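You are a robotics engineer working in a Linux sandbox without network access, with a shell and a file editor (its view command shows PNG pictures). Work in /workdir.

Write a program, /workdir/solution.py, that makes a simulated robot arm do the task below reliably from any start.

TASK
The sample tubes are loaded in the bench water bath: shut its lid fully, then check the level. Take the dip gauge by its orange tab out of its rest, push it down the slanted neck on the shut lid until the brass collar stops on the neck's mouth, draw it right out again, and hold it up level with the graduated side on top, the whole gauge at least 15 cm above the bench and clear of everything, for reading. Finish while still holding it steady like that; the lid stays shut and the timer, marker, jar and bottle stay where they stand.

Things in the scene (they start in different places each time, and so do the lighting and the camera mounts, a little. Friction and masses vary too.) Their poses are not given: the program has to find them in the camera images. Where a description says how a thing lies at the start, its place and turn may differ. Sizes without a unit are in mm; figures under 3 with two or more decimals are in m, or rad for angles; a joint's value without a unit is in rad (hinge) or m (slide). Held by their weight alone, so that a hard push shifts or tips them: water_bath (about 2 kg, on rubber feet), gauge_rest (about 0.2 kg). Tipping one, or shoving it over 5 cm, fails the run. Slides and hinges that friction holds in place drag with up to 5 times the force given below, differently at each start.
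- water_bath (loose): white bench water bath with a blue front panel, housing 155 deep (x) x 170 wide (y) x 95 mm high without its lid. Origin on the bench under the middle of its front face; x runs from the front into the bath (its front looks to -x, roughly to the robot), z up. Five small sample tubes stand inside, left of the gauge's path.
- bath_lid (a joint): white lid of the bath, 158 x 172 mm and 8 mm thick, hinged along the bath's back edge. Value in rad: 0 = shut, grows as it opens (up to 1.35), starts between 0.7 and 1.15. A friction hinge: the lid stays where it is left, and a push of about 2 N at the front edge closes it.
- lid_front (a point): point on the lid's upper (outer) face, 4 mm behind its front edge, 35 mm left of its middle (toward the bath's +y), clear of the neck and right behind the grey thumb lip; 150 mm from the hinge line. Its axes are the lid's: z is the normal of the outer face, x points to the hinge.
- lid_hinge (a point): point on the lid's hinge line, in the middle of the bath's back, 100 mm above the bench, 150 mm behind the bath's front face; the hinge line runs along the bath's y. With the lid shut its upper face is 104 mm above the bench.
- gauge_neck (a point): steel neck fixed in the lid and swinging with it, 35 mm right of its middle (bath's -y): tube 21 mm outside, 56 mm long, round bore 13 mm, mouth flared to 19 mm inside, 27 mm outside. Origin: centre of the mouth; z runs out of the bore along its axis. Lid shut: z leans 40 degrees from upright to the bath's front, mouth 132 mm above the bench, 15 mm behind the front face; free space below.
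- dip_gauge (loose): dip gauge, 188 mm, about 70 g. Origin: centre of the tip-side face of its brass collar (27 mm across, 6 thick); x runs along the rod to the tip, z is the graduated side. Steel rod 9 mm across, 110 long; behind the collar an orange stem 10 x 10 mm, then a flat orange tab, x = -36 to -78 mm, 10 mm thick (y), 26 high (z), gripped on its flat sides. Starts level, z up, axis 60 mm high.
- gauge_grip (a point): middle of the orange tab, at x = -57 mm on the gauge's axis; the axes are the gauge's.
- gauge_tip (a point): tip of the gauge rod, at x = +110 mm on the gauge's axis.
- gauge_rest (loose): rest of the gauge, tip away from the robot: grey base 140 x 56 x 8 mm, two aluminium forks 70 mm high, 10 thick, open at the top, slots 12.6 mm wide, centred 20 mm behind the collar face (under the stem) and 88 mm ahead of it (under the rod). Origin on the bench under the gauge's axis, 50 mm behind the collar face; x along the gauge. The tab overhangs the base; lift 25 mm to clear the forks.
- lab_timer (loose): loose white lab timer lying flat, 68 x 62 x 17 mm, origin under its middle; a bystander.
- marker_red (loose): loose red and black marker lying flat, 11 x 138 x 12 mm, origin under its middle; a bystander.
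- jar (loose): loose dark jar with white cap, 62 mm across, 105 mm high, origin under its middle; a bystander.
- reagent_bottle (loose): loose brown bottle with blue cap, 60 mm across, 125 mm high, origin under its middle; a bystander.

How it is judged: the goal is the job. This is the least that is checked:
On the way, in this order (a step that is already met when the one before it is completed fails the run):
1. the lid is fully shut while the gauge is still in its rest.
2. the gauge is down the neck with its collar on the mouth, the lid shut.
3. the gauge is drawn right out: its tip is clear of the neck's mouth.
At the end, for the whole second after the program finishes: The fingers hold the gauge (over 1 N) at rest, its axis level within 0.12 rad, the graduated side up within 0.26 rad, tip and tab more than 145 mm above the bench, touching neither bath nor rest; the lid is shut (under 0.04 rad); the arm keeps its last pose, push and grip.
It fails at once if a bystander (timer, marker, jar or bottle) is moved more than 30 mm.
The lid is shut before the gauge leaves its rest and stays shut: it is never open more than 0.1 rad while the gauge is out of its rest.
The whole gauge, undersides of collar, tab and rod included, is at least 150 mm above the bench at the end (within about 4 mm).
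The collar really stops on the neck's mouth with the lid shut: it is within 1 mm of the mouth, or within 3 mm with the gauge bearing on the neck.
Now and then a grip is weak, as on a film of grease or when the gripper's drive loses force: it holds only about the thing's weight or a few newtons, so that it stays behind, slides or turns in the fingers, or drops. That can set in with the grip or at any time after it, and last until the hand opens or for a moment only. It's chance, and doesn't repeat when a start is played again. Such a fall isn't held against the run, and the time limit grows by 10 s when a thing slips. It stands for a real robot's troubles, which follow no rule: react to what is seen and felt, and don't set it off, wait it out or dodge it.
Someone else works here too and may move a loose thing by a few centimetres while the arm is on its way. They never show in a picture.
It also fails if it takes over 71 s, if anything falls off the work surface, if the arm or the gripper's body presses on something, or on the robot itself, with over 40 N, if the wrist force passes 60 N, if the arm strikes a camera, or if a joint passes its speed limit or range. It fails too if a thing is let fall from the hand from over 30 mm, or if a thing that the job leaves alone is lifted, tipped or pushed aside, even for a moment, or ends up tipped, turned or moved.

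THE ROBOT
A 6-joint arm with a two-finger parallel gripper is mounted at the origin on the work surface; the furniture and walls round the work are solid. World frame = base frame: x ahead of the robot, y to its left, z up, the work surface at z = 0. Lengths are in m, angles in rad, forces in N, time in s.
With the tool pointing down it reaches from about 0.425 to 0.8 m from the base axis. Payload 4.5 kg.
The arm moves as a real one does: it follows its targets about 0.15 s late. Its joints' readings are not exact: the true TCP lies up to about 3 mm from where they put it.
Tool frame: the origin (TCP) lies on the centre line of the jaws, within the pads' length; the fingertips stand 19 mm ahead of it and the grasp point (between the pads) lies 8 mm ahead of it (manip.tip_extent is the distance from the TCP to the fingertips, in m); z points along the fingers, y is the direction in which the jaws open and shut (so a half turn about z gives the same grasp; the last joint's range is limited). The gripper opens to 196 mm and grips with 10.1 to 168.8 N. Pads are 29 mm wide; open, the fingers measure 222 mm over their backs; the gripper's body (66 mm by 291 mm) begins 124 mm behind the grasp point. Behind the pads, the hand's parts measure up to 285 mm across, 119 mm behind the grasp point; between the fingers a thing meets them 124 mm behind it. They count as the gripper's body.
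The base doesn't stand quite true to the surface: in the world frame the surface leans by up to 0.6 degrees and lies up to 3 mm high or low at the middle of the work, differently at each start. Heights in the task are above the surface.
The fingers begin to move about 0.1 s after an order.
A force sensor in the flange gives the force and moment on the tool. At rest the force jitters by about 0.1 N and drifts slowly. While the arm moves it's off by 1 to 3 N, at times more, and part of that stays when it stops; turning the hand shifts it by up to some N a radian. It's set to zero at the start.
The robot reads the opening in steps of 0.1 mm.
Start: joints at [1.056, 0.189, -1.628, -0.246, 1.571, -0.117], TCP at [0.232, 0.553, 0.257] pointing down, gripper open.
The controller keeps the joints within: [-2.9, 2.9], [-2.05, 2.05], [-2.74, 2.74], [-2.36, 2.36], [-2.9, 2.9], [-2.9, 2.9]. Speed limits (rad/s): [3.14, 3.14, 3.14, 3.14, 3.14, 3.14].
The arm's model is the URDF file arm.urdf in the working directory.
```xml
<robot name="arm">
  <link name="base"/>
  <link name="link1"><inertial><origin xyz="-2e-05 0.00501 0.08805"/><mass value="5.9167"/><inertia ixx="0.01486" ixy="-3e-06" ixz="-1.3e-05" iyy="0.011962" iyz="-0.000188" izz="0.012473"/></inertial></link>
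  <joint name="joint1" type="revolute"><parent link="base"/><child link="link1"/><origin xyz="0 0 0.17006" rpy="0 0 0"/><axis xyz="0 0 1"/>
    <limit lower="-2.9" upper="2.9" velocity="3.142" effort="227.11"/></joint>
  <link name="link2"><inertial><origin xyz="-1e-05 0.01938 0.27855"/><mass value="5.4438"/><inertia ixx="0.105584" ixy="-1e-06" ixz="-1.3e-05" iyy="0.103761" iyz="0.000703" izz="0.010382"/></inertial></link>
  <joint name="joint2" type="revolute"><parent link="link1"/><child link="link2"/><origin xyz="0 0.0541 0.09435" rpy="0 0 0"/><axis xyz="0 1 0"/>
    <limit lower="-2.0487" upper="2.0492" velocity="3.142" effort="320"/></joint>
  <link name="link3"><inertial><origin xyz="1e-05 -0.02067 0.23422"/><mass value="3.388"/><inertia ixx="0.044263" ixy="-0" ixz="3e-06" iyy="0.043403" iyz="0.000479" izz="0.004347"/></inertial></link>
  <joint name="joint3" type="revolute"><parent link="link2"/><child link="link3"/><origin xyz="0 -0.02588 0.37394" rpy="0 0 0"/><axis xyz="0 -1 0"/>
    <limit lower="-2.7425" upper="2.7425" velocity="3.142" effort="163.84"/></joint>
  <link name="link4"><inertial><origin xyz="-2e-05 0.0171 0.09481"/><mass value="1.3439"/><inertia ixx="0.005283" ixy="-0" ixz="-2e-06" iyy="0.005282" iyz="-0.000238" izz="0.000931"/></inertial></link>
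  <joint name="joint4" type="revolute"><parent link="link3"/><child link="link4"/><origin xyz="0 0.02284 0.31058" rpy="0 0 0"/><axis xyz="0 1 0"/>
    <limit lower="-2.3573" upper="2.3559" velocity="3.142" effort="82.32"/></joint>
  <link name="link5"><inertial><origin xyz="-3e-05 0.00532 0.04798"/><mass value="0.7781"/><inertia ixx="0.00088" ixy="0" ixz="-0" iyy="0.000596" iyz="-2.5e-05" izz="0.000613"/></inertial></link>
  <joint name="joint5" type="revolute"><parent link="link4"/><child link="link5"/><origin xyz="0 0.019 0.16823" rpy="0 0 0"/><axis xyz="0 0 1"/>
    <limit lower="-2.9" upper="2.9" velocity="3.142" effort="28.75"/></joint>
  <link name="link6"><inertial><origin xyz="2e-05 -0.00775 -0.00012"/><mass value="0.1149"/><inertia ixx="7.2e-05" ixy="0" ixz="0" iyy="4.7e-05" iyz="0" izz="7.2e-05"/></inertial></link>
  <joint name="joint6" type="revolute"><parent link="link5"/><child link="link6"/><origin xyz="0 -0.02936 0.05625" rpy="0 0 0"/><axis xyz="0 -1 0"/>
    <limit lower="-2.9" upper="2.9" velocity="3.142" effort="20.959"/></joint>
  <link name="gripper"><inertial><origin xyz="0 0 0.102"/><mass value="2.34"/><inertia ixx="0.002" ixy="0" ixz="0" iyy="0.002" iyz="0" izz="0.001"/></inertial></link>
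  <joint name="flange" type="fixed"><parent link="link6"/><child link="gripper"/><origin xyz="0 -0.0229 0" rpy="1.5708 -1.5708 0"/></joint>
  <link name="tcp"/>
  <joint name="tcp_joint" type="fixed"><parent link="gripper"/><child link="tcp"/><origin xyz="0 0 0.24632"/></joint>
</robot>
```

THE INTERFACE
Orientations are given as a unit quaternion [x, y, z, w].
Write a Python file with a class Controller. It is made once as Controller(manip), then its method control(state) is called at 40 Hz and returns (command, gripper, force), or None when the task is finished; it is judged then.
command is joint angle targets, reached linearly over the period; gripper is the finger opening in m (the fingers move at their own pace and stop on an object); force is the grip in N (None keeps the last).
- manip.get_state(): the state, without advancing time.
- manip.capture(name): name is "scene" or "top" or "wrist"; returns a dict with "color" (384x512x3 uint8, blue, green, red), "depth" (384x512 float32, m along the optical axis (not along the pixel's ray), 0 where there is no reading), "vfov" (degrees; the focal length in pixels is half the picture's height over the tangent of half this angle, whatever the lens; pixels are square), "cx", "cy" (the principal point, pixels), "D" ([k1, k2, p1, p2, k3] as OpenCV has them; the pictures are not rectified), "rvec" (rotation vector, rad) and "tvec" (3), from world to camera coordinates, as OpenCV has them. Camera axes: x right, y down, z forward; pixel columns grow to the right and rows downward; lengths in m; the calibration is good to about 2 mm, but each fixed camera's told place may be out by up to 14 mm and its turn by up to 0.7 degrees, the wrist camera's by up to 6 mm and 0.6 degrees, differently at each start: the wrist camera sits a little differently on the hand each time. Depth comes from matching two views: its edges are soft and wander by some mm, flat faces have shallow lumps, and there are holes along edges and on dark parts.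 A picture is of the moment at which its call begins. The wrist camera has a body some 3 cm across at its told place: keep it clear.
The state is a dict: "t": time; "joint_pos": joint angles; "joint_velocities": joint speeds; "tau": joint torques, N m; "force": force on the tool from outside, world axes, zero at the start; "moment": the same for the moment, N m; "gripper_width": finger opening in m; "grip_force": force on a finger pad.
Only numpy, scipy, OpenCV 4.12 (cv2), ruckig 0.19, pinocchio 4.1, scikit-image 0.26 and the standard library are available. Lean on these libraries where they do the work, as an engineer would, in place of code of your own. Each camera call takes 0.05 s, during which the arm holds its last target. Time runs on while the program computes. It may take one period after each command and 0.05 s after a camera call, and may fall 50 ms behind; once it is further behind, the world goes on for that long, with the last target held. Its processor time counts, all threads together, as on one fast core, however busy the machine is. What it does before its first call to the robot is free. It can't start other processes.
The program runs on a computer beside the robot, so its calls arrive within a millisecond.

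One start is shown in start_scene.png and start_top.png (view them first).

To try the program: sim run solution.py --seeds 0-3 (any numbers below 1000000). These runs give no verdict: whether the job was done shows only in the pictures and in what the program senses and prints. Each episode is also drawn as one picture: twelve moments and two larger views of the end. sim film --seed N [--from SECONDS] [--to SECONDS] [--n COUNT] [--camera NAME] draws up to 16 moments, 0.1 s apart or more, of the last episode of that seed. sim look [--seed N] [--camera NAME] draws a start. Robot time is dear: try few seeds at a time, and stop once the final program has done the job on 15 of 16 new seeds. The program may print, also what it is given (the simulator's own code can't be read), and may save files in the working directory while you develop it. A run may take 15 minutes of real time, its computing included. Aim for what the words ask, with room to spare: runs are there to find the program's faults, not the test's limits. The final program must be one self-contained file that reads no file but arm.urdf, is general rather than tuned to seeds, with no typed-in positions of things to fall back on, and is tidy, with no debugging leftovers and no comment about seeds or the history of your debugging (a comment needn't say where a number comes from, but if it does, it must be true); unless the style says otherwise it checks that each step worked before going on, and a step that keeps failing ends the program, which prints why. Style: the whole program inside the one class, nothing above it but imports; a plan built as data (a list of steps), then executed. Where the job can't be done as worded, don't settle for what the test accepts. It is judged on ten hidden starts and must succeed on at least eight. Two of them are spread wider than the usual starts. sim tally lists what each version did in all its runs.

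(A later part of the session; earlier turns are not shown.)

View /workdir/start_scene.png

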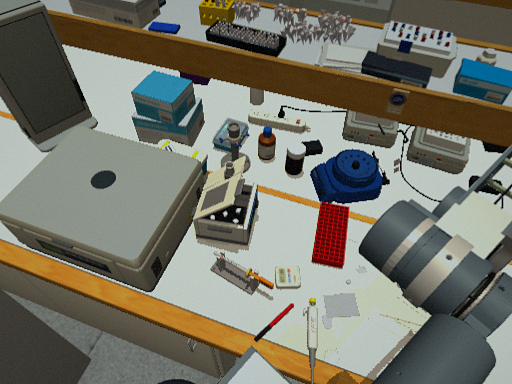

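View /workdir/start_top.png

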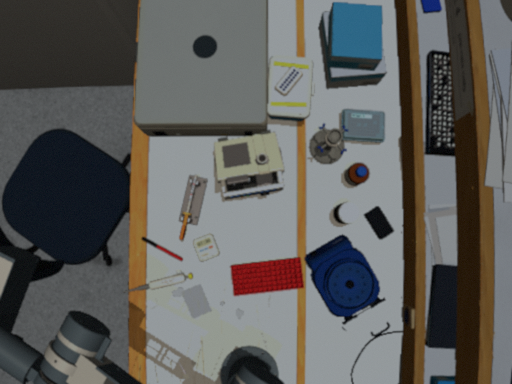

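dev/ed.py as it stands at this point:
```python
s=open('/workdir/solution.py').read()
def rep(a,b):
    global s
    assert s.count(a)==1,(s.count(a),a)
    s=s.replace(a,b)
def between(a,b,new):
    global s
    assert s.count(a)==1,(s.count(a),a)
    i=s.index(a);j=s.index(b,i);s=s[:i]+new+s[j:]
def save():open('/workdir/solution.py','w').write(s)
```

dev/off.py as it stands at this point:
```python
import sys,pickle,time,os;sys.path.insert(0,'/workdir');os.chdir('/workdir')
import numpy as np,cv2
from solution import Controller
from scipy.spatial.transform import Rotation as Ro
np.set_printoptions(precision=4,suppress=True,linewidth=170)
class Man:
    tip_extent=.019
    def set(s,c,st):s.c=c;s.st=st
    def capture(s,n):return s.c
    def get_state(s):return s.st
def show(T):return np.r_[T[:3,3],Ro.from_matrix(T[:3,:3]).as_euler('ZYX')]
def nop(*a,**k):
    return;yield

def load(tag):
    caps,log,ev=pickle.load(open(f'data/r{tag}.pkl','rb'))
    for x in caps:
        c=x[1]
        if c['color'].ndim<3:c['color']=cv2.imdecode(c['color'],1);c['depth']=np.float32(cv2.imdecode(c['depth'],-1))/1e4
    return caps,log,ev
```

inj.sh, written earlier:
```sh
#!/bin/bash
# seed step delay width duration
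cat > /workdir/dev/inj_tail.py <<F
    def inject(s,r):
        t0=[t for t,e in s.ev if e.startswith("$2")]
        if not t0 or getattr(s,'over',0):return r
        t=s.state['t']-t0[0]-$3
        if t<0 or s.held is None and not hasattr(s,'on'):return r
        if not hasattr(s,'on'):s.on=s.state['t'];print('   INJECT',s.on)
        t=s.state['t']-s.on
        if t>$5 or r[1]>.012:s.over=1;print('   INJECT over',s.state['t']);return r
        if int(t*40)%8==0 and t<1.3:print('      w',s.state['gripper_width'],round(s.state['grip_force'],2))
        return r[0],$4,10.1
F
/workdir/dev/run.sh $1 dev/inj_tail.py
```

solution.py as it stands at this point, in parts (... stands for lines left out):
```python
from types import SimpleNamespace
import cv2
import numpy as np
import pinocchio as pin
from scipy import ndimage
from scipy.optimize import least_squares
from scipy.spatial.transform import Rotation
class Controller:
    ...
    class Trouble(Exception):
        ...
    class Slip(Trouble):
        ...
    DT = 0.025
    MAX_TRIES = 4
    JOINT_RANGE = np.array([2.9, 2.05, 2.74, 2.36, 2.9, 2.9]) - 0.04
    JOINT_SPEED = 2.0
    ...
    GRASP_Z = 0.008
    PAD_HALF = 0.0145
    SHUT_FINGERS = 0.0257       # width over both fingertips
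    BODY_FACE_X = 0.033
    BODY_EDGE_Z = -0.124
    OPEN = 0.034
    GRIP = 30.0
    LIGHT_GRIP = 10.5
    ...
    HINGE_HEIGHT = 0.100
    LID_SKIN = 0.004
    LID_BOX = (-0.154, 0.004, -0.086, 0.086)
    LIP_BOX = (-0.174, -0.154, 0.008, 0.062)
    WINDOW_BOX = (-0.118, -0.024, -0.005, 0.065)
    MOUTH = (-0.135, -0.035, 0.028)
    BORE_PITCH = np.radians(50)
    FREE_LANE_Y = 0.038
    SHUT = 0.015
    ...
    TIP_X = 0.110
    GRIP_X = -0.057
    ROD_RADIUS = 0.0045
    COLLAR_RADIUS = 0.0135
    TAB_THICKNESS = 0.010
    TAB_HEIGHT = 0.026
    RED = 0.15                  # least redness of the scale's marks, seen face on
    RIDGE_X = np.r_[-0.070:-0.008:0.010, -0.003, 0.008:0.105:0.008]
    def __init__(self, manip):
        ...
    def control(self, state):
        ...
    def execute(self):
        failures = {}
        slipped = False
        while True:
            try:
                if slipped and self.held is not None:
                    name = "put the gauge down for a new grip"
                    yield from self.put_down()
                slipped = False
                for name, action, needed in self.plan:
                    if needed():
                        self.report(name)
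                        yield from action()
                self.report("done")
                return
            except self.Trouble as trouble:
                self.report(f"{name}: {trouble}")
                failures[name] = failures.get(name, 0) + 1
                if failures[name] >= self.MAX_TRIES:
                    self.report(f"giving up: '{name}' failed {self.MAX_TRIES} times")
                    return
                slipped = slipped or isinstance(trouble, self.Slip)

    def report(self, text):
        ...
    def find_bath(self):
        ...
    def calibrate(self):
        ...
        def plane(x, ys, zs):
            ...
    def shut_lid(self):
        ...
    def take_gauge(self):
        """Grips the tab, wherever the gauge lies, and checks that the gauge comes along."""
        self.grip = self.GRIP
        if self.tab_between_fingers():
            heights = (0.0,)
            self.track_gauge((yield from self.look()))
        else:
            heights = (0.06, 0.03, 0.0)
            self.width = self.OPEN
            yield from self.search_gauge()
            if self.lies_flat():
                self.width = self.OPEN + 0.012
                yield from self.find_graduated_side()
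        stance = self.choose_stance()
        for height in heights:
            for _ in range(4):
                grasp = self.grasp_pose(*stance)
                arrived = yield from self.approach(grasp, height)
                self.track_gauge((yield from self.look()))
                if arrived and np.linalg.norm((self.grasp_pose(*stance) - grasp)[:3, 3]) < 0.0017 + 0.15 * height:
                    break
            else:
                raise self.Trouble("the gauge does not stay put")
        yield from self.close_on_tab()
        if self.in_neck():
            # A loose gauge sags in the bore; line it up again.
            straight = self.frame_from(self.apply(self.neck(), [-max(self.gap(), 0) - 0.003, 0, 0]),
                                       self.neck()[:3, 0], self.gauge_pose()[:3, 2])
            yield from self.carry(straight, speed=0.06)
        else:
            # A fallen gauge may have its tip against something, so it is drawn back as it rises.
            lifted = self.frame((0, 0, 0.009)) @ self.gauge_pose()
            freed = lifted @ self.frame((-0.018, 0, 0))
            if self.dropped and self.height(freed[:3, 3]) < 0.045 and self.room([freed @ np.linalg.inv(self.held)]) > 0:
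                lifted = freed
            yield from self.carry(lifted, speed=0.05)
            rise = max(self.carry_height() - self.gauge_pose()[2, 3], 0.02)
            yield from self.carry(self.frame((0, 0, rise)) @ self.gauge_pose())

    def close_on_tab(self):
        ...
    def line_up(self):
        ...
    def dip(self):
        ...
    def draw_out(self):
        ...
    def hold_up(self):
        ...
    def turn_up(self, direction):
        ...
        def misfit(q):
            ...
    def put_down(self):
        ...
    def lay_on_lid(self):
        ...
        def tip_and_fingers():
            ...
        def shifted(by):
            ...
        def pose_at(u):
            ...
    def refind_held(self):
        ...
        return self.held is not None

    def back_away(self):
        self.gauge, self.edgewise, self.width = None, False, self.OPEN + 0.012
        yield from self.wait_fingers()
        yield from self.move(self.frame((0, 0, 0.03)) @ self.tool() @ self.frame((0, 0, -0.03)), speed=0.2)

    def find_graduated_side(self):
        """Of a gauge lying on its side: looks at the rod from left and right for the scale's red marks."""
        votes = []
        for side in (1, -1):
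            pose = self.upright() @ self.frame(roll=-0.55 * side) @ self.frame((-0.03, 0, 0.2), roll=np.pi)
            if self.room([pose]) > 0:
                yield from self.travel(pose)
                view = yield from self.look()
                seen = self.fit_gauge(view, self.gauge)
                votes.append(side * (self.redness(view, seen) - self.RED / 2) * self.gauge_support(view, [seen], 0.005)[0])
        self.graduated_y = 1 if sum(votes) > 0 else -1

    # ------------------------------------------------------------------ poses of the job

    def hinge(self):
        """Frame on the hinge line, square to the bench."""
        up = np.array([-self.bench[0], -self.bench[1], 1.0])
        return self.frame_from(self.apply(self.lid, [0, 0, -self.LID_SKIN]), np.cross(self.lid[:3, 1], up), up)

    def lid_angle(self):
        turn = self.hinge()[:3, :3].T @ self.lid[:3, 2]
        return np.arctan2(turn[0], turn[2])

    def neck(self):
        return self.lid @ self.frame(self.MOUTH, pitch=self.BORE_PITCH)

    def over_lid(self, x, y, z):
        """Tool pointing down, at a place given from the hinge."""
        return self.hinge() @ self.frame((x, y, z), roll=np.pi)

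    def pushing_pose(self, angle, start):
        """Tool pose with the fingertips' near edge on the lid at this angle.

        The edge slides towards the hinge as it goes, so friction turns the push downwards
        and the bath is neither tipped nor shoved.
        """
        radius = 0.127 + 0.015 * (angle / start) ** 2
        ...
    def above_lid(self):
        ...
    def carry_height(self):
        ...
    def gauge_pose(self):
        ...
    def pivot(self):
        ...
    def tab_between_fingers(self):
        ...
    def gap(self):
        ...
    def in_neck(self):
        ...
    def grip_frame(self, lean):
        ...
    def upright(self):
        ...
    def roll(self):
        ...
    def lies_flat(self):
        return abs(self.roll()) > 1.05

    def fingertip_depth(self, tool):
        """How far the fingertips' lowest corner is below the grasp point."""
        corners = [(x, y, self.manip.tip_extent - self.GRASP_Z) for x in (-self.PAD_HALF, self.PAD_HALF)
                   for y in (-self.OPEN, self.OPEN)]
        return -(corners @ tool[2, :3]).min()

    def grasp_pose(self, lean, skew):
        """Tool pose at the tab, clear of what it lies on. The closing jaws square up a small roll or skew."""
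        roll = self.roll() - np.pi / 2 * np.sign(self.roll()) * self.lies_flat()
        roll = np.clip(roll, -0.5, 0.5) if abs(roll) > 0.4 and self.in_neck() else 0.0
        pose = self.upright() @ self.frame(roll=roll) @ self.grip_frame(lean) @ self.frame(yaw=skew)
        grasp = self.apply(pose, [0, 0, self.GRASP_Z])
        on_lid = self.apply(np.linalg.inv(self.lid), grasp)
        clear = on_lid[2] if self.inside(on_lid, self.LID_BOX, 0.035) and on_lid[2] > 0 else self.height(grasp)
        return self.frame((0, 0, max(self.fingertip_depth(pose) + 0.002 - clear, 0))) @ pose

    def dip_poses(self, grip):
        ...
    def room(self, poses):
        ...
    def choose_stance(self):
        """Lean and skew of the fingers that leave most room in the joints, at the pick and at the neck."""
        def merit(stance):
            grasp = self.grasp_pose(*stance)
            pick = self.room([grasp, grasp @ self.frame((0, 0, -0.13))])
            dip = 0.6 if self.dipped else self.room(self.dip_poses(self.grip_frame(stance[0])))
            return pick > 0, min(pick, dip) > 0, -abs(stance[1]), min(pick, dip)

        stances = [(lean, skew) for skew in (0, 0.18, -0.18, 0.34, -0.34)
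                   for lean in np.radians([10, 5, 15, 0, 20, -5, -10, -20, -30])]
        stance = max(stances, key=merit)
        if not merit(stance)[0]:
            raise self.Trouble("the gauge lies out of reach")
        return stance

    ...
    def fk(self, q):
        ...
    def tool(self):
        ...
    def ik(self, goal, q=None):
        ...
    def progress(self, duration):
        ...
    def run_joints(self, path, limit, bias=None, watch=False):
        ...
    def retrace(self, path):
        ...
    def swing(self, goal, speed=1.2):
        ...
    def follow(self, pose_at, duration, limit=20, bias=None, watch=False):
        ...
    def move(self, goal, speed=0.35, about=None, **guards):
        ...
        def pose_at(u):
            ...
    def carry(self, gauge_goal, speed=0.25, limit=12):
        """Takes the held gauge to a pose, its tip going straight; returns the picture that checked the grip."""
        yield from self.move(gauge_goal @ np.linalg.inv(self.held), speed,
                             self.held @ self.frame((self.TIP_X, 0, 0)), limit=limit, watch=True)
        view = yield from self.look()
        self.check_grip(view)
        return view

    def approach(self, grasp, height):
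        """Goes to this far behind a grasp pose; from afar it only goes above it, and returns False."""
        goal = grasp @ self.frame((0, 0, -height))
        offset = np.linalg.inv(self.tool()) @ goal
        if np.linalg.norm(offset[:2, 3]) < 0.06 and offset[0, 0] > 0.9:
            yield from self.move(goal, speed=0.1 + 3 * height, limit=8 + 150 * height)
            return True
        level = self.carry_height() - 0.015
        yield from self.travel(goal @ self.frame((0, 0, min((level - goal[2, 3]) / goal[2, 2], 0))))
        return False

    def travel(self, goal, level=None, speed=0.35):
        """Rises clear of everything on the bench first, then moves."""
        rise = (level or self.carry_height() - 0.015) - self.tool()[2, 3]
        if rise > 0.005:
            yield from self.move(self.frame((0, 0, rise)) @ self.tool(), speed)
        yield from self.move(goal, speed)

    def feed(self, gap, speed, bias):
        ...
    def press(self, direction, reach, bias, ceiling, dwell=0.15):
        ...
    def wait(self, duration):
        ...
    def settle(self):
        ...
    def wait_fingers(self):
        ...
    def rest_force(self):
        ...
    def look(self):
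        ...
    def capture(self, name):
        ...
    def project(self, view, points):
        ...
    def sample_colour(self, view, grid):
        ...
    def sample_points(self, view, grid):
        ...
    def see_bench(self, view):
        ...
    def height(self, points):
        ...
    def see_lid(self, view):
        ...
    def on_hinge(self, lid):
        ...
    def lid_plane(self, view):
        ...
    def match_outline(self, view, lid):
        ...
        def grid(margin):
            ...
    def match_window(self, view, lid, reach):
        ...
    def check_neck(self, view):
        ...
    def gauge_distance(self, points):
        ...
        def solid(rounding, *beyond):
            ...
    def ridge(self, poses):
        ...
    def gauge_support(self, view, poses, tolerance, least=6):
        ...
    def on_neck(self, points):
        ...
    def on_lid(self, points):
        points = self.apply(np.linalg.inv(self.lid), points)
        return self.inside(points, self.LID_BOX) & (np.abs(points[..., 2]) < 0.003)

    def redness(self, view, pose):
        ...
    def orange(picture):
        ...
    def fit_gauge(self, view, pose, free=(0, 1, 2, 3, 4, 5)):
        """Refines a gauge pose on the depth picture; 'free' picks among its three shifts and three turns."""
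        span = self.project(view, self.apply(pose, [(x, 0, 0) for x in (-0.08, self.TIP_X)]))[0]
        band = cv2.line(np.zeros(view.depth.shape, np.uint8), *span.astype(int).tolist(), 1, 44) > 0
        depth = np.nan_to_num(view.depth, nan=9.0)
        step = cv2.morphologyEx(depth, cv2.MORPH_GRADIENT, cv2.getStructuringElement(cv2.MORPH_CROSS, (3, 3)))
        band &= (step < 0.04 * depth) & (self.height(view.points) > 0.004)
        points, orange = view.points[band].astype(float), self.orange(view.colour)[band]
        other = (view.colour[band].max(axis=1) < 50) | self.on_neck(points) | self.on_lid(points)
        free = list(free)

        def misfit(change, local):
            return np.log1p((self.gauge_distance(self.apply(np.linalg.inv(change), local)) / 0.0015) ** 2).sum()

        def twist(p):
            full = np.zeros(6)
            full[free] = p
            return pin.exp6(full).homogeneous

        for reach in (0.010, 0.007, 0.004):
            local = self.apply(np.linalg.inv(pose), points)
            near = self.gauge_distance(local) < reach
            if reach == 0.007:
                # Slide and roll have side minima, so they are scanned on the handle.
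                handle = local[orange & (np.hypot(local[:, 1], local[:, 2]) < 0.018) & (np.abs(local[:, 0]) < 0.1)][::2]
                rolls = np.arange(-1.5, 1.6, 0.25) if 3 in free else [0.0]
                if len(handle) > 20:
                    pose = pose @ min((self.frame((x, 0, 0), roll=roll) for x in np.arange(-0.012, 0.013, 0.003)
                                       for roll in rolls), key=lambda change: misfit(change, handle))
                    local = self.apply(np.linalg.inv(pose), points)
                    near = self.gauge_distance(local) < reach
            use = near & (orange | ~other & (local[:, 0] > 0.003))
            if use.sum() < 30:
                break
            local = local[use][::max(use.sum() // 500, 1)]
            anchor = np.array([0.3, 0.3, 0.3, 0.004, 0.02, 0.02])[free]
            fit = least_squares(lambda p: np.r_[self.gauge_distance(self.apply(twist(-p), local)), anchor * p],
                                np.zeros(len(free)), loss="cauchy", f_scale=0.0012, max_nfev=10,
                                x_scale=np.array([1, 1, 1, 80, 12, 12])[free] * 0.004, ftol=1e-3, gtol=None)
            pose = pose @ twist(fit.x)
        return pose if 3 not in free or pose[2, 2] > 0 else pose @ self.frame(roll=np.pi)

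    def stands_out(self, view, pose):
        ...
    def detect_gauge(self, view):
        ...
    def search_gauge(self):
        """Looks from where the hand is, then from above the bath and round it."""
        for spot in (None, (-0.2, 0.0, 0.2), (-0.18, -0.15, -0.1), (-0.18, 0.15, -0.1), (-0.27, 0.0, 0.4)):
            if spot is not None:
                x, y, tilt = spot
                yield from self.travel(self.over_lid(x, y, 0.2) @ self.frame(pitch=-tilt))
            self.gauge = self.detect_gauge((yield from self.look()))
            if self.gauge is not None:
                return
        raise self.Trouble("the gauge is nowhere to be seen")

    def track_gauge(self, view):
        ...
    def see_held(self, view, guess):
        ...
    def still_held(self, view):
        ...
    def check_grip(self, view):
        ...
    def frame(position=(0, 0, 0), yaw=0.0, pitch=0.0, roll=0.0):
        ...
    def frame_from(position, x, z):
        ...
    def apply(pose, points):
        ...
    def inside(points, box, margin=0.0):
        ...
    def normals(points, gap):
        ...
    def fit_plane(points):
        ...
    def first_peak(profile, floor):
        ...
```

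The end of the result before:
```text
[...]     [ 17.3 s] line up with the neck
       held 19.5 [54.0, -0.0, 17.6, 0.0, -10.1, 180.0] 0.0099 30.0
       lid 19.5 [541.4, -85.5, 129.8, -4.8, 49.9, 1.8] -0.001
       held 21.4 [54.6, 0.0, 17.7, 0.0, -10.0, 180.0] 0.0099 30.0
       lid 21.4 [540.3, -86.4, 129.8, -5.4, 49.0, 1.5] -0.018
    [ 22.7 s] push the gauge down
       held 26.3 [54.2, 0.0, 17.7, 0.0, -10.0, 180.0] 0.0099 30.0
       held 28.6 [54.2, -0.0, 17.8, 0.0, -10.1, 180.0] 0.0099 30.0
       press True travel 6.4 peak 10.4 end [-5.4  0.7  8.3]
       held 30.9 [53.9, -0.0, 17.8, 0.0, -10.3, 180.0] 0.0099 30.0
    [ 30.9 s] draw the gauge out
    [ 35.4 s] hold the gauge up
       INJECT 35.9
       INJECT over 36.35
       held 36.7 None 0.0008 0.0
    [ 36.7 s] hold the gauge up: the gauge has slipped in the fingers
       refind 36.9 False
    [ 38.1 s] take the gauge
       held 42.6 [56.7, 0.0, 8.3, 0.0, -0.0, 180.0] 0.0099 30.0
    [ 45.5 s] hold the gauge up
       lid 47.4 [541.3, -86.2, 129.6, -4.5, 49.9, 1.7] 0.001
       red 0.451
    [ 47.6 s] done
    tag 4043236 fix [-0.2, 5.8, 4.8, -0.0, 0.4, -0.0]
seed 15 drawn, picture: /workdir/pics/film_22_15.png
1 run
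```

```bash
cd /workdir; sim film --seed 13 --from 31 --to 51.3 --n 16 --camera wrist; sim film --seed 13 --from 31 --to 51.3 --n 16; python3 -c "
import cv2,numpy as np
cv2.imwrite('m.png',np.vstack([cv2.imread('pics/part_5_13.png'),cv2.imread('pics/part_6_13.png'),cv2.imread('pics/film_21_13.png')[675:]]))"
```

View /workdir/m.png

```text
picture: /workdir/pics/part_5_13.png
picture: /workdir/pics/part_6_13.png
```

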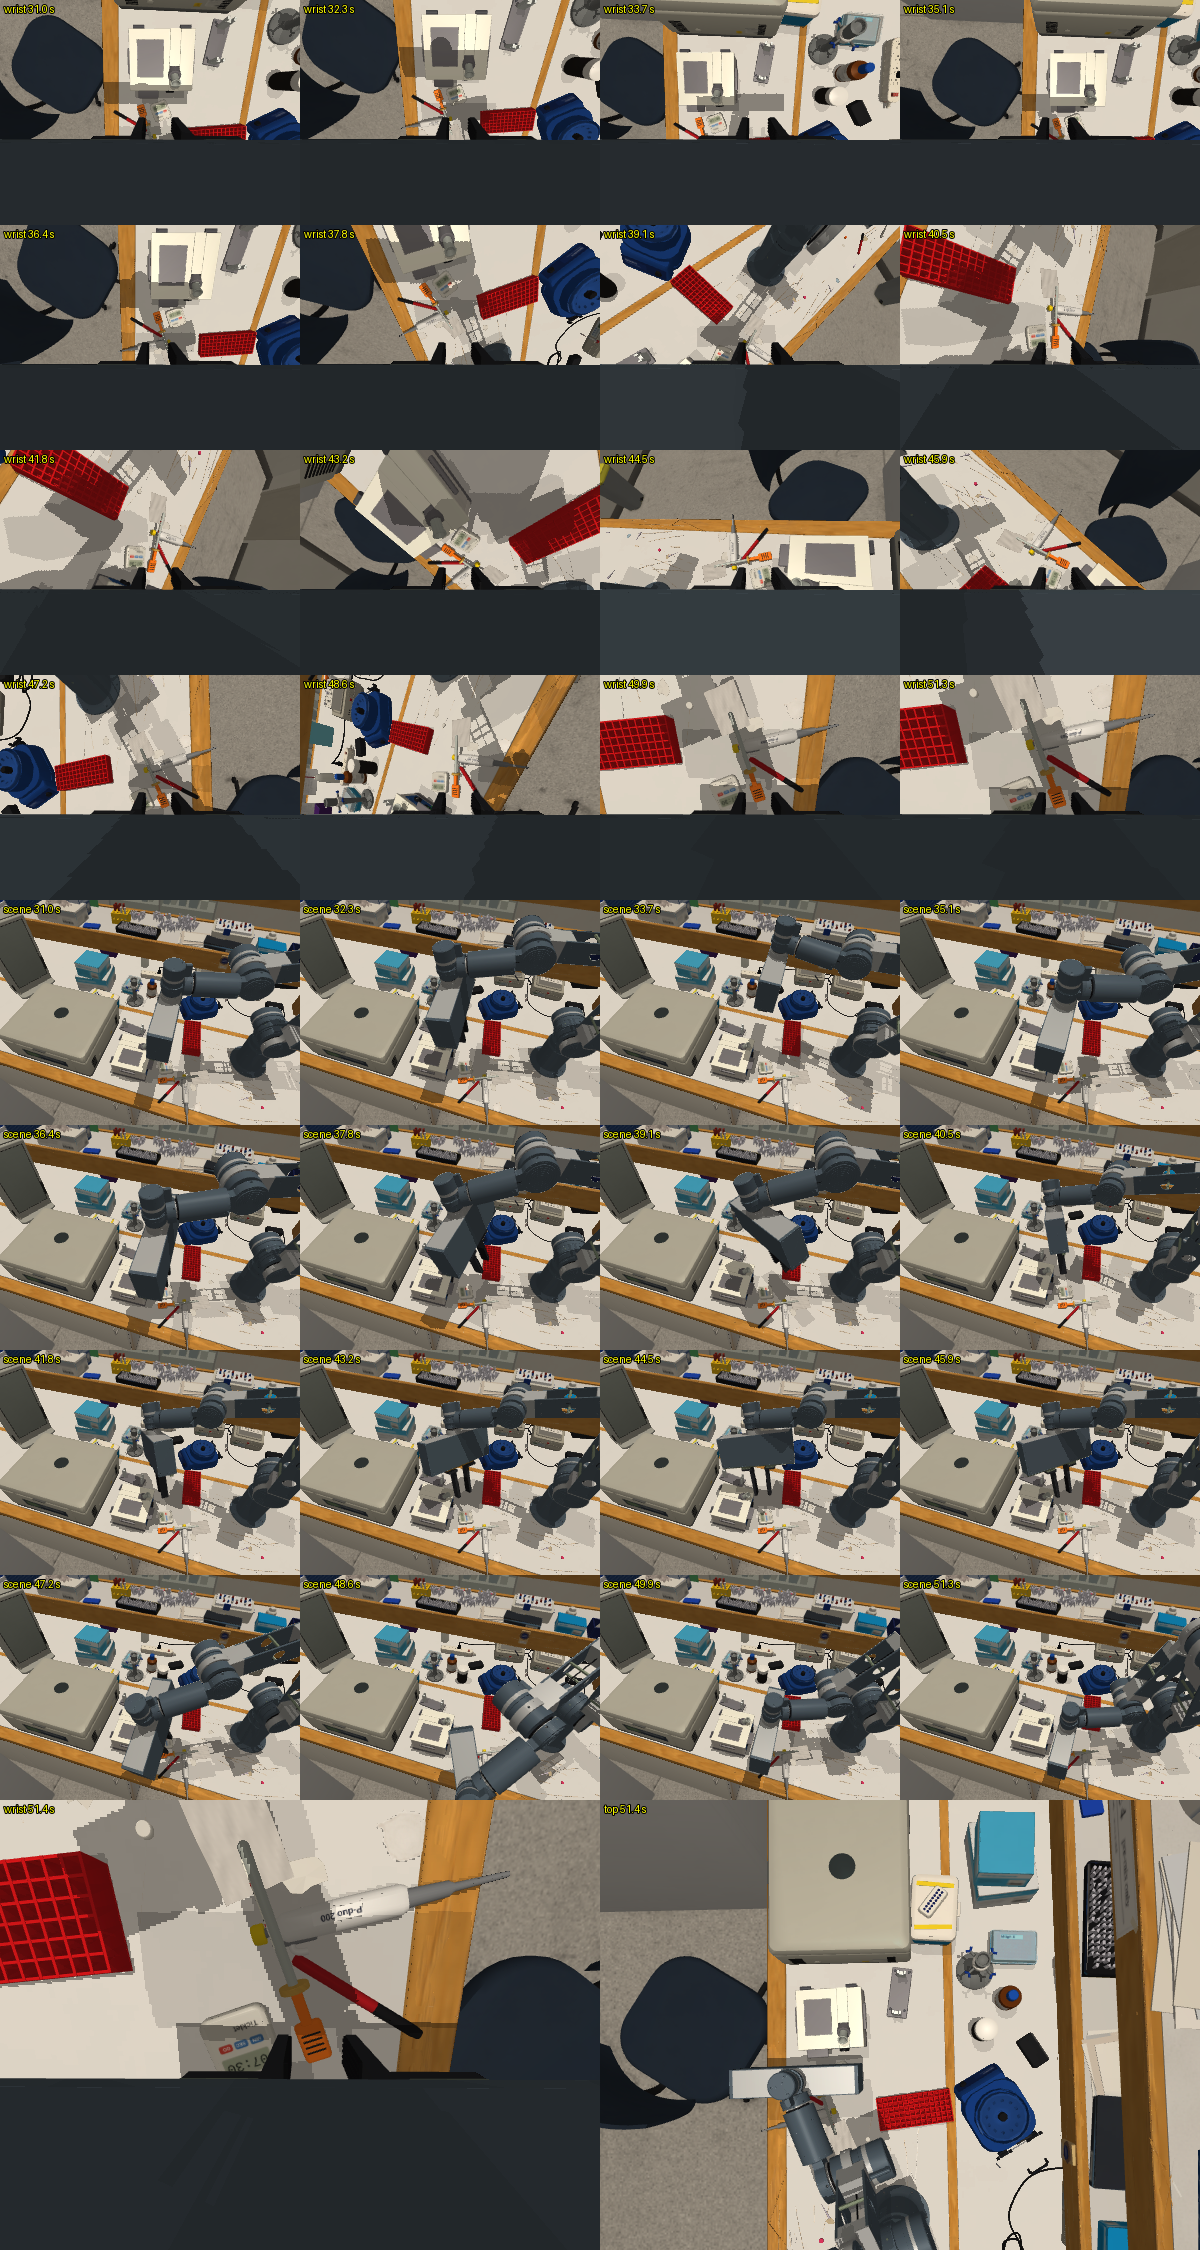

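```bash
cd /workdir/dev; python3 - <<'E'
from ed import *
between("        if self.tab_between_fingers():\n","        yield from self.close_on_tab()",'''        if self.tab_between_fingers():
            heights = (0.0,)
            self.track_gauge((yield from self.look()))
            stance = self.choose_stance()
        else:
            heights = (0.06, 0.03, 0.0)
            self.width = self.OPEN
            yield from self.search_gauge()
            if self.dropped and self.lies_flat():
                yield from self.find_graduated_side()
            stance = self.choose_stance()
            yield from self.hover(self.grasp_pose(*stance))
            view = yield from self.look()
            self.track_gauge(view)
            if self.dropped:
                stance = self.find_finger_room(view, stance)
        for height in heights:
            for _ in range(4):
                grasp = self.grasp_pose(*stance)
                goal = grasp @ self.frame((0, 0, -height))
                if np.linalg.norm((np.linalg.inv(self.tool()) @ goal)[:2, 3]) > 0.012 + 2 * height > 0.012:
                    raise self.Trouble("the gauge is not where it was seen")
                yield from self.move(goal, speed=0.1 + 3 * height, limit=8 + 150 * height)
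                self.track_gauge((yield from self.look()))
                shift = np.linalg.norm((self.grasp_pose(*stance) - grasp)[:3, 3])
                if shift < 0.0017 + 0.15 * height:
                    break
                if shift > 0.012 and height < 0.05:
                    yield from self.back_away()
                    raise self.Trouble("the gauge has been moved")
''')
rep('''                goal = grasp @ self.frame((0, 0, -height))
                if np.linalg.norm((np.linalg.inv(self.tool()) @ goal)[:2, 3]) > 0.012 + 2 * height > 0.012:
                    raise self.Trouble("the gauge is not where it was seen")
                yield from self.move(goal, speed=0.1 + 3 * height, limit=8 + 150 * height)
''','''                yield from self.move(grasp @ self.frame((0, 0, -height)), 0.1 + 3 * height, limit=8 + 150 * height)
''')
rep("                if shift > 0.012 and height < 0.05:","                if shift > 0.008 + height:")
between("    def approach(","    def travel(",'''    def hover(self, grasp):
        """Goes behind a grasp pose, at a height clear of everything."""
        back = max((self.carry_height() - 0.015 - grasp[2, 3]) / -grasp[2, 2], 0.06)
        yield from self.travel(grasp @ self.frame((0, 0, -back)))

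''')
between("    def find_graduated_side","    # ------------------------------------------------------------------ poses of",'''    def find_graduated_side(self):
        """Of a gauge lying on its side: looks at the rod from left and right for the scale's red marks."""
        middle, vote = self.apply(self.gauge, [0.03, 0, 0]), 0.0
        for side in (1, -1):
            tilt = Rotation.from_rotvec(-0.55 * side * self.gauge[:3, 0]).as_matrix()
            pose = pin.SE3(tilt @ self.over_lid(0, 0, 0)[:3, :3], middle).homogeneous @ self.frame((-0.06, 0, -0.2))
            if abs(vote) < self.RED / 2 and self.room([pose]) > 0:
                yield from self.travel(pose)
                view = yield from self.look()
                seen = self.fit_gauge(view, self.gauge)
                vote += side * (self.redness(view, seen) - self.RED / 2) * self.gauge_support(view, [seen], 0.005)[0]
        self.graduated_y = 1 if vote > 0 else -1

    def find_finger_room(self, view, stance):
        """Of a fallen gauge: the opening, and the place along the handle, at which the fingers come down clear."""
        lean, skew, _ = stance
        points = view.points.reshape(-1, 3)
        points = points[np.linalg.norm(points - self.gauge[:3, 3], axis=1) < 0.14]
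        points = points[(self.gauge_distance(self.apply(np.linalg.inv(self.gauge), points)) > 0.007)
                        & (self.height(points) > 0.005) & ~self.on_lid(points)]
        tab = (self.TAB_HEIGHT if self.lies_flat() else self.TAB_THICKNESS) + 0.04 * abs(skew)
        for spare in (0.018, 0.010):
            for along in (0, 0.007, -0.007, 0.014, -0.014, -0.02):
                x, y, z = self.apply(np.linalg.inv(self.grasp_pose(lean, skew, along)), points).T
                in_way = ((np.abs(x) < self.PAD_HALF + 0.002) & (np.abs(y) < (tab + spare + self.SHUT_FINGERS) / 2)
                          & (z < self.manip.tip_extent) & (z > -0.06))
                if in_way.sum() < 6:
                    self.width = tab + spare
                    return lean, skew, along
        raise self.Trouble("there is no room for the fingers where the gauge fell")

''')
rep("def grasp_pose(self, lean, skew):","def grasp_pose(self, lean, skew, along):")
rep("self.upright() @ self.frame(roll=roll) @","self.upright() @ self.frame((along, 0, 0), roll=roll) @")
rep("stances = [(lean, skew) for","stances = [(lean, skew, 0.0) for")
rep("(None, (-0.2, 0.0, 0.2), (-0.18, -0.15, -0.1), (-0.18, 0.15, -0.1), (-0.27, 0.0, 0.4))","(None, (-0.26, 0.0, 0.35), (-0.2, 0.0, 0.0), (-0.2, -0.16, 0.1), (-0.2, 0.16, 0.1))")
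rep("Lean and skew of the fingers that","Stance (lean, skew, shift along the tab) of the fingers that")
rep("fingers that leave most","fingers that leaves most")
rep("        return abs(self.roll()) > 1.05","        return (self.dropped or self.edgewise) and abs(self.roll()) > 1.05")
rep("(self.dropped or self.edgewise) and abs","self.dropped and abs")
rep("if self.dropped and self.lies_flat():","if self.lies_flat():")
save()
E
cd ..; cat >> dev/tail.py <<'E'
    def find_finger_room(s,v,st):
        print('   fallen',round(s.state['t'],1),_s(s.gauge),st);r=super().find_finger_room(v,st);print('   room',r,s.width);return r
E
dev/inj.sh 16 "line up" 1.2 0.03 0.4; dev/inj.sh 17 "hold the" 2.0 0.03 0.4
```

```text
seed 16: ran (58.33 s, 1.52 s of it while the program computed)
  peaks (forces smoothed over 0.04 s; joint_speed as a share of its limit): {'wrist_N': 22.97, 'joint_speed': 0.61}; upsets: ['water_bath was moved 20 mm at 4.0 s']
  printed:
    [  0.0 s] find the bath
    [  0.0 s] calibrate the wrist camera
       lid 2.5 [622.9, -72.2, 228.9, 178.2, 79.7, -178.7] 0.88
    [  2.5 s] shut the lid
       lid 3.6 [622.4, -71.8, 228.4, 177.8, 79.8, -178.7] 0.877
       press True travel 5.8 peak 22.9 end [-15.7   1.2  16.5]
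       lid 10.8 [550.8, -50.4, 137.0, -2.8, 49.9, 0.1] -0.0
    [ 10.8 s] take the gauge
       held 15.8 [56.5, 0.0, 18.1, 0.0, -10.0, 180.0] 0.0099 30.0
       held 18.0 [52.9, 0.0, 17.5, 0.0, -10.2, 180.0] 0.0099 30.0
    [ 18.0 s] line up with the neck
       INJECT 19.275
       INJECT over 19.675
       held 19.8 None 0.0284 0.0
    [ 19.8 s] line up with the neck: the gauge has slipped in the fingers
       refind 20.0 False
    [ 21.2 s] take the gauge
       red 0.031
       red 0.099
       fallen 26.9 [591.4, 129.8, 17.2, -17.3, -6.3, -89.2] (np.float64(0.17453292519943295), 0, 0.0)
       room (np.float64(0.17453292519943295), 0, 0) 0.044
       held 30.1 [55.4, -0.0, 27.2, 0.0, -10.0, 180.0] 0.0256 30.0
       held 31.1 [52.4, 0.0, 26.8, 0.0, -10.2, 180.0] 0.0256 30.0
       held 33.0 [51.9, 0.0, 26.6, 0.0, -10.1, 180.0] 0.0256 30.0
    [ 33.0 s] line up with the neck
       held 34.5 [51.5, 0.0, 26.6, 0.0, -10.1, 180.0] 0.0256 30.0
       lid 34.5 [551.0, -51.1, 137.1, -2.2, 50.0, 0.0] 0.0
       held 36.3 [51.8, 0.0, 26.6, 0.0, -10.2, 180.0] 0.0256 30.0
       lid 36.3 [551.1, -51.5, 136.6, -2.9, 49.1, -0.4] -0.015
       held 37.7 [52.6, 0.0, 26.8, 0.0, -10.0, 180.0] 0.0256 30.0
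    [ 37.7 s] push the gauge down
       held 41.3 [53.7, 0.0, 27.0, 0.0, -10.1, 180.0] 0.0256 30.0
       held 43.6 [52.4, 0.0, 26.6, 0.0, -9.9, 180.0] 0.0256 30.0
       press True travel 7.5 peak 11.3 end [-6.1  1.7  9. ]
       held 46.2 [52.1, 0.0, 26.9, 0.0, -10.3, 180.0] 0.0256 30.0
    [ 46.2 s] draw the gauge out
       held 47.0 [52.5, 0.0, 26.8, 0.0, -10.1, 180.0] 0.0256 30.0
       held 48.4 [52.7, 0.0, 26.7, 0.0, -10.1, 180.0] 0.0256 30.0
    [ 50.7 s] hold the gauge up
       lid 53.2 [551.3, -51.2, 136.9, -2.1, 49.9, 0.1] -0.001
    [ 56.2 s] done
    tag 6909165 fix [3.4, 0.7, 2.4, -0.1, 0.1, -0.0]
seed 16 drawn, picture: /workdir/pics/film_23_16.png
1 run
seed 17: ran (55.23 s, 1.97 s of it while the program computed)
  peaks (forces smoothed over 0.04 s; joint_speed as a share of its limit): {'wrist_N': 17.09, 'joint_speed': 0.5}
  printed:
    [  0.0 s] find the bath
    [  0.0 s] calibrate the wrist camera
       lid 1.7 [603.4, 175.6, 216.2, 147.8, 89.1, 150.1] 0.714
    [  1.7 s] shut the lid
       lid 2.8 [603.7, 175.7, 216.3, 153.1, 88.9, 155.4] 0.718
       press True travel 4.1 peak 17.4 end [-11.2   1.   12.9]
       lid 9.3 [550.5, 176.8, 135.9, -0.8, 49.8, 1.1] -0.001
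    [  9.3 s] take the gauge
       held 14.1 [56.9, 0.0, 13.1, 0.0, -5.0, 180.0] 0.0099 30.0
       held 16.1 None 0.0099 30.0
    [ 16.1 s] take the gauge: the gauge has slipped in the fingers
       refind 16.3 ([55.5, 0.0, 24.5, 0.0, -14.5, 180.0], array([-0.0579,  0.    ,  0.0021]), [-201.4, -178.4, 67.8, -10.6, 9.2, -0.7])
       refind 19.9 ([55.3, 0.0, 24.5, 0.0, -14.5, 180.0], array([-0.0577, -0.    ,  0.0021]), [-84.7, 38.8, 186.3, -0.1, 14.5, -0.2])
       refind 21.9 ([55.3, -0.0, 24.6, 0.0, -14.6, 180.0], array([-0.0576, -0.    ,  0.0021]), [-127.2, 38.2, 32.7, -0.1, 14.6, -0.2])
       refind 23.5 ([57.0, 0.0, 13.5, 0.0, -3.3, 180.0], array([-0.0572, -0.    ,  0.0022]), [-110.6, 38.1, 12.0, -0.0, 3.3, -0.2])
    [ 24.0 s] take the gauge
       held 26.5 [54.4, 0.0, 27.5, 0.0, -15.1, 180.0] 0.01 9.6
       held 27.2 [52.5, 0.0, 36.2, 0.0, -20.6, 180.0] 0.01 3.3
    [ 27.2 s] take the gauge: the gauge has slipped in the fingers
       refind 27.4 ([52.4, 0.0, 36.2, 0.0, -20.6, 180.0], array([-0.059, -0.   ,  0.008]), [-110.5, 37.6, 12.7, 0.1, 4.8, -0.7])
       refind 28.1 ([53.6, 0.0, 33.2, 0.0, -17.5, 180.0], array([-0.0587, -0.    ,  0.0079]), [-111.4, 36.6, 11.1, 0.2, 1.7, -0.7])
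    [ 28.6 s] take the gauge
       held 29.8 [53.7, 0.0, 27.2, 0.0, -15.1, 180.0] 0.0099 29.9
    [ 31.5 s] line up with the neck
       lid 32.1 [549.6, 177.8, 135.7, -1.0, 49.9, 1.1] -0.001
       lid 34.1 [549.5, 176.4, 135.6, -1.3, 48.9, 0.7] -0.018
    [ 35.1 s] push the gauge down
       press True travel 4.8 peak 10.3 end [-6.3 -0.   8. ]
    [ 42.9 s] draw the gauge out
    [ 47.4 s] hold the gauge up
       INJECT 49.3583
       INJECT over 49.7833
       held 50.0 None 0.021 0.0
    [ 50.0 s] hold the gauge up: the gauge has slipped in the fingers
       refind 50.2 False
    [ 51.4 s] take the gauge
       fallen 52.6 [551.4, 246.9, 121.6, -2.3, -1.8, 6.8] (np.float64(0.17453292519943295), 0, 0.0)
    [ 52.6 s] take the gauge: there is no room for the fingers where the gauge fell
    [ 52.6 s] take the gauge
       fallen 53.3 [550.6, 246.7, 121.6, -2.0, -1.7, 4.4] (np.float64(0.17453292519943295), 0, 0.0)
    [ 53.3 s] take the gauge: there is no room for the fingers where the gauge fell
    [ 53.3 s] giving up: 'take the gauge' failed 4 times
    tag 7341011 fix [-3.6, 0.8, 4.7, -0.3, -0.1, 0.0]
seed 17 drawn, picture: /workdir/pics/film_24_17.png
1 run
```

View /workdir/pics/film_23_16.png

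```bash
cd /workdir/dev; python3 - <<'E'
from ed import *
rep('''        return pose if 3 not in free or pose[2, 2] > 0 else pose @ self.frame(roll=np.pi)
''','''        pose = pose @ self.frame((self.collar_offset(view, pose), 0, 0))
        return pose if 3 not in free or pose[2, 2] > 0 else pose @ self.frame(roll=np.pi)

    def collar_offset(self, view, pose):
        """Where along the axis the brass gives way to steel, which colour shows more sharply than depth."""
        eye = self.apply(np.linalg.inv(pose), view.pose[:3, 3])
        if abs(eye[0]) > 0.7 * np.linalg.norm(eye):
            return 0.0
        radius = self.COLLAR_RADIUS if eye[0] < 0 or self.on_neck(self.apply(pose, [0.004, 0, 0])) else self.ROD_RADIUS
        xs = np.arange(-0.008, 0.012, 0.0002)
        grid = xs[:, None] * [1, 0, 0] + radius * np.r_[0, eye[1:]] / np.linalg.norm(eye[1:])
        blue, _, red = self.sample_colour(view, self.apply(pose, grid[None]))[0].T
        warmth = (red - blue) / (red + blue + 10)
        warm = np.flatnonzero(warmth > np.median(warmth[-20:]) + 0.12)
        return xs[warm[-1]] if len(warm) and abs(xs[warm[-1]]) < 0.006 else 0.0
''')
rep("        return self.inside(points, self.LID_BOX) & (np.abs(points[..., 2]) < 0.003)","        return (self.inside(points, self.LID_BOX, 0.003) | self.inside(points, self.LIP_BOX, 0.003)) & (np.abs(points[..., 2]) < 0.004)")
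rep('''                        yield from action()
''','''                        yield from action()
                        failures[name] = failures.get(name, 0) // 2
''')
save()
E
cd ..; cat > dev/o.py <<'E'
from off import *
for tag in sys.argv[1:]:
  caps,log,ev=load(tag);m=Man();c=Controller(m);a=[];b=[]
  for x in caps[::2]:
    if x[3]['held'] is not None and x[3]['fix'] is not None:
        m.set(x[1],x[2]);c.state=x[2];c.q=x[2]['joint_pos'];e=x[3];c.lid=e['lid'];c.bench=e['bench'];c.camera_fix=e['fix'];c.edgewise=x[2]['gripper_width']>.018
        v=c.capture('wrist');h=c.see_held(v,e['held']);f=c.collar_offset;c.collar_offset=lambda *a:0;h0=c.see_held(v,e['held']);del c.collar_offset
        if h is not None and h0 is not None:a.append(h[0,3]*1000);b.append(h0[0,3]*1000)
  print(tag);print(np.round(b,1));print(np.round(a,1))
caps,log,ev=load('7341011')
print([(round(s['t'],2),round(s['gripper_width']*1000,1),round(s['grip_force'],1)) for s,q,w in log[::2] if 25.8<s['t']<27.4])
print([(round(s['t'],2),round(s['grip_force'],1),s['force'].round(1).tolist()) for s,q,w in log[::2] if 15.2<s['t']<16.2])
E
python3 dev/o.py 6909165 4043236 8011879 | sed 's/np.float64//g'
```

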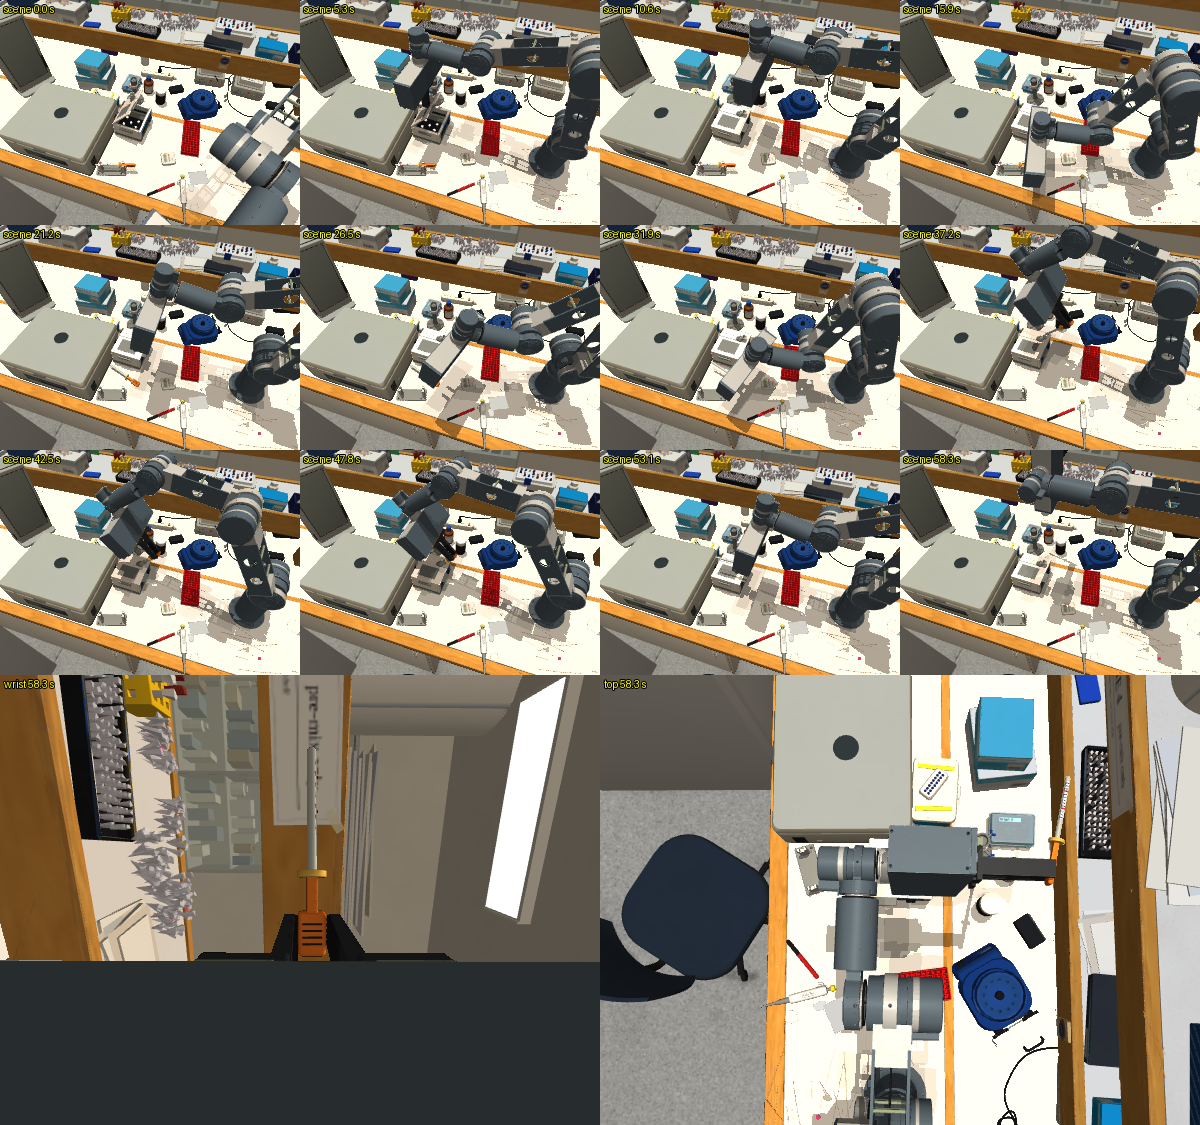

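```text
6909165
[56.4 56.4 52.8 52.8 52.9 52.6 52.6 52.2 52.1 51.7 51.8 51.6 51.9 51.8 53.  52.  52.8 53.  53.  52.2 52.2 52.6 52.  51.8 52.2 52.7]
[53.1 53.1 53.  53.  53.1 52.2 52.2 52.2 52.1 52.1 52.2 52.2 52.3 52.2 52.  52.2 52.2 52.4 52.2 52.4 52.4 52.2 52.4 52.4 52.2 52.5]
4043236
[56.8 57.9 54.  53.8 53.8 53.5 54.1 54.1 54.2 54.6 54.4 54.3 54.  54.4 54.9 54.5 54.4 56.7 56.4 56.9 56.8 56.7 56.8 56.7 56.5]
[54.2 54.1 54.1 54.  54.2 54.3 54.3 54.3 54.1 54.2 54.4 54.3 54.2 54.  54.1 54.1 54.2 57.1 57.2 57.1 57.2 57.1 57.2 57.3 57.1]
8011879
[56.3 56.6 56.7 56.3 56.4 56.2 56.2 56.4 56.3 56.7 56.8 56.5 57.1 56.9 57.  57.1 57.  56.7 56.6 56.6 56.8]
[57.3 57.  57.1 56.9 57.2 57.  57.  57.2 57.1 56.9 57.  57.3 57.5 57.1 57.2 57.3 57.4 57.5 57.  57.2 57.2]
[(25.84, 22.0, 0.0), (25.89, 22.0, 0.0), (25.94, 22.0, 0.0), (25.99, 22.0, 0.0), (26.04, 22.0, 0.0), (26.14, 22.0, 0.0), (26.19, 22.0, 0.0), (26.24, 20.4, 0.0), (26.29, 13.0, 0.0), (26.34, 9.9, 30.0), (26.39, 9.9, 30.0), (26.44, 9.9, 30.0), (26.49, 9.9, 30.0), (26.54, 10.0, 9.6), (26.64, 10.0, 3.4), (26.69, 10.0, 3.3), (26.74, 10.0, 3.3), (26.79, 10.0, 3.3), (26.89, 10.0, 3.3), (26.94, 10.0, 3.3), (26.99, 10.0, 3.3), (27.04, 10.0, 3.3), (27.09, 10.0, 3.3), (27.14, 10.0, 3.3), (27.19, 10.0, 3.3), (27.29, 10.0, 3.3), (27.34, 10.0, 3.3), (27.39, 10.0, 3.3)]
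[(15.24, 30.0, [2.6, -0.7, -1.6]), (15.29, 30.0, [2.2, -1.8, -2.5]), (15.34, 30.0, [3.0, -0.9, -2.4]), (15.39, 30.0, [2.6, -1.8, -2.3]), (15.49, 22.6, [3.4, -1.5, 1.9]), (15.54, 7.6, [2.9, -0.6, -1.1]), (15.59, 30.0, [2.0, -1.2, -2.3]), (15.64, 30.0, [2.7, -1.2, -1.7]), (15.69, 30.0, [2.4, -1.4, -0.4]), (15.79, 30.0, [3.2, -1.2, 3.7]), (15.84, 30.0, [3.5, -0.8, 2.5]), (15.89, 30.0, [2.5, -1.2, 1.5]), (15.94, 30.0, [2.3, -1.6, 0.6]), (15.99, 30.0, [2.1, -1.4, 0.6]), (16.04, 30.0, [2.1, -1.5, 0.2]), (16.09, 30.0, [2.2, -1.5, 0.0]), (16.19, 30.0, [2.3, -1.2, 0.2])]
```

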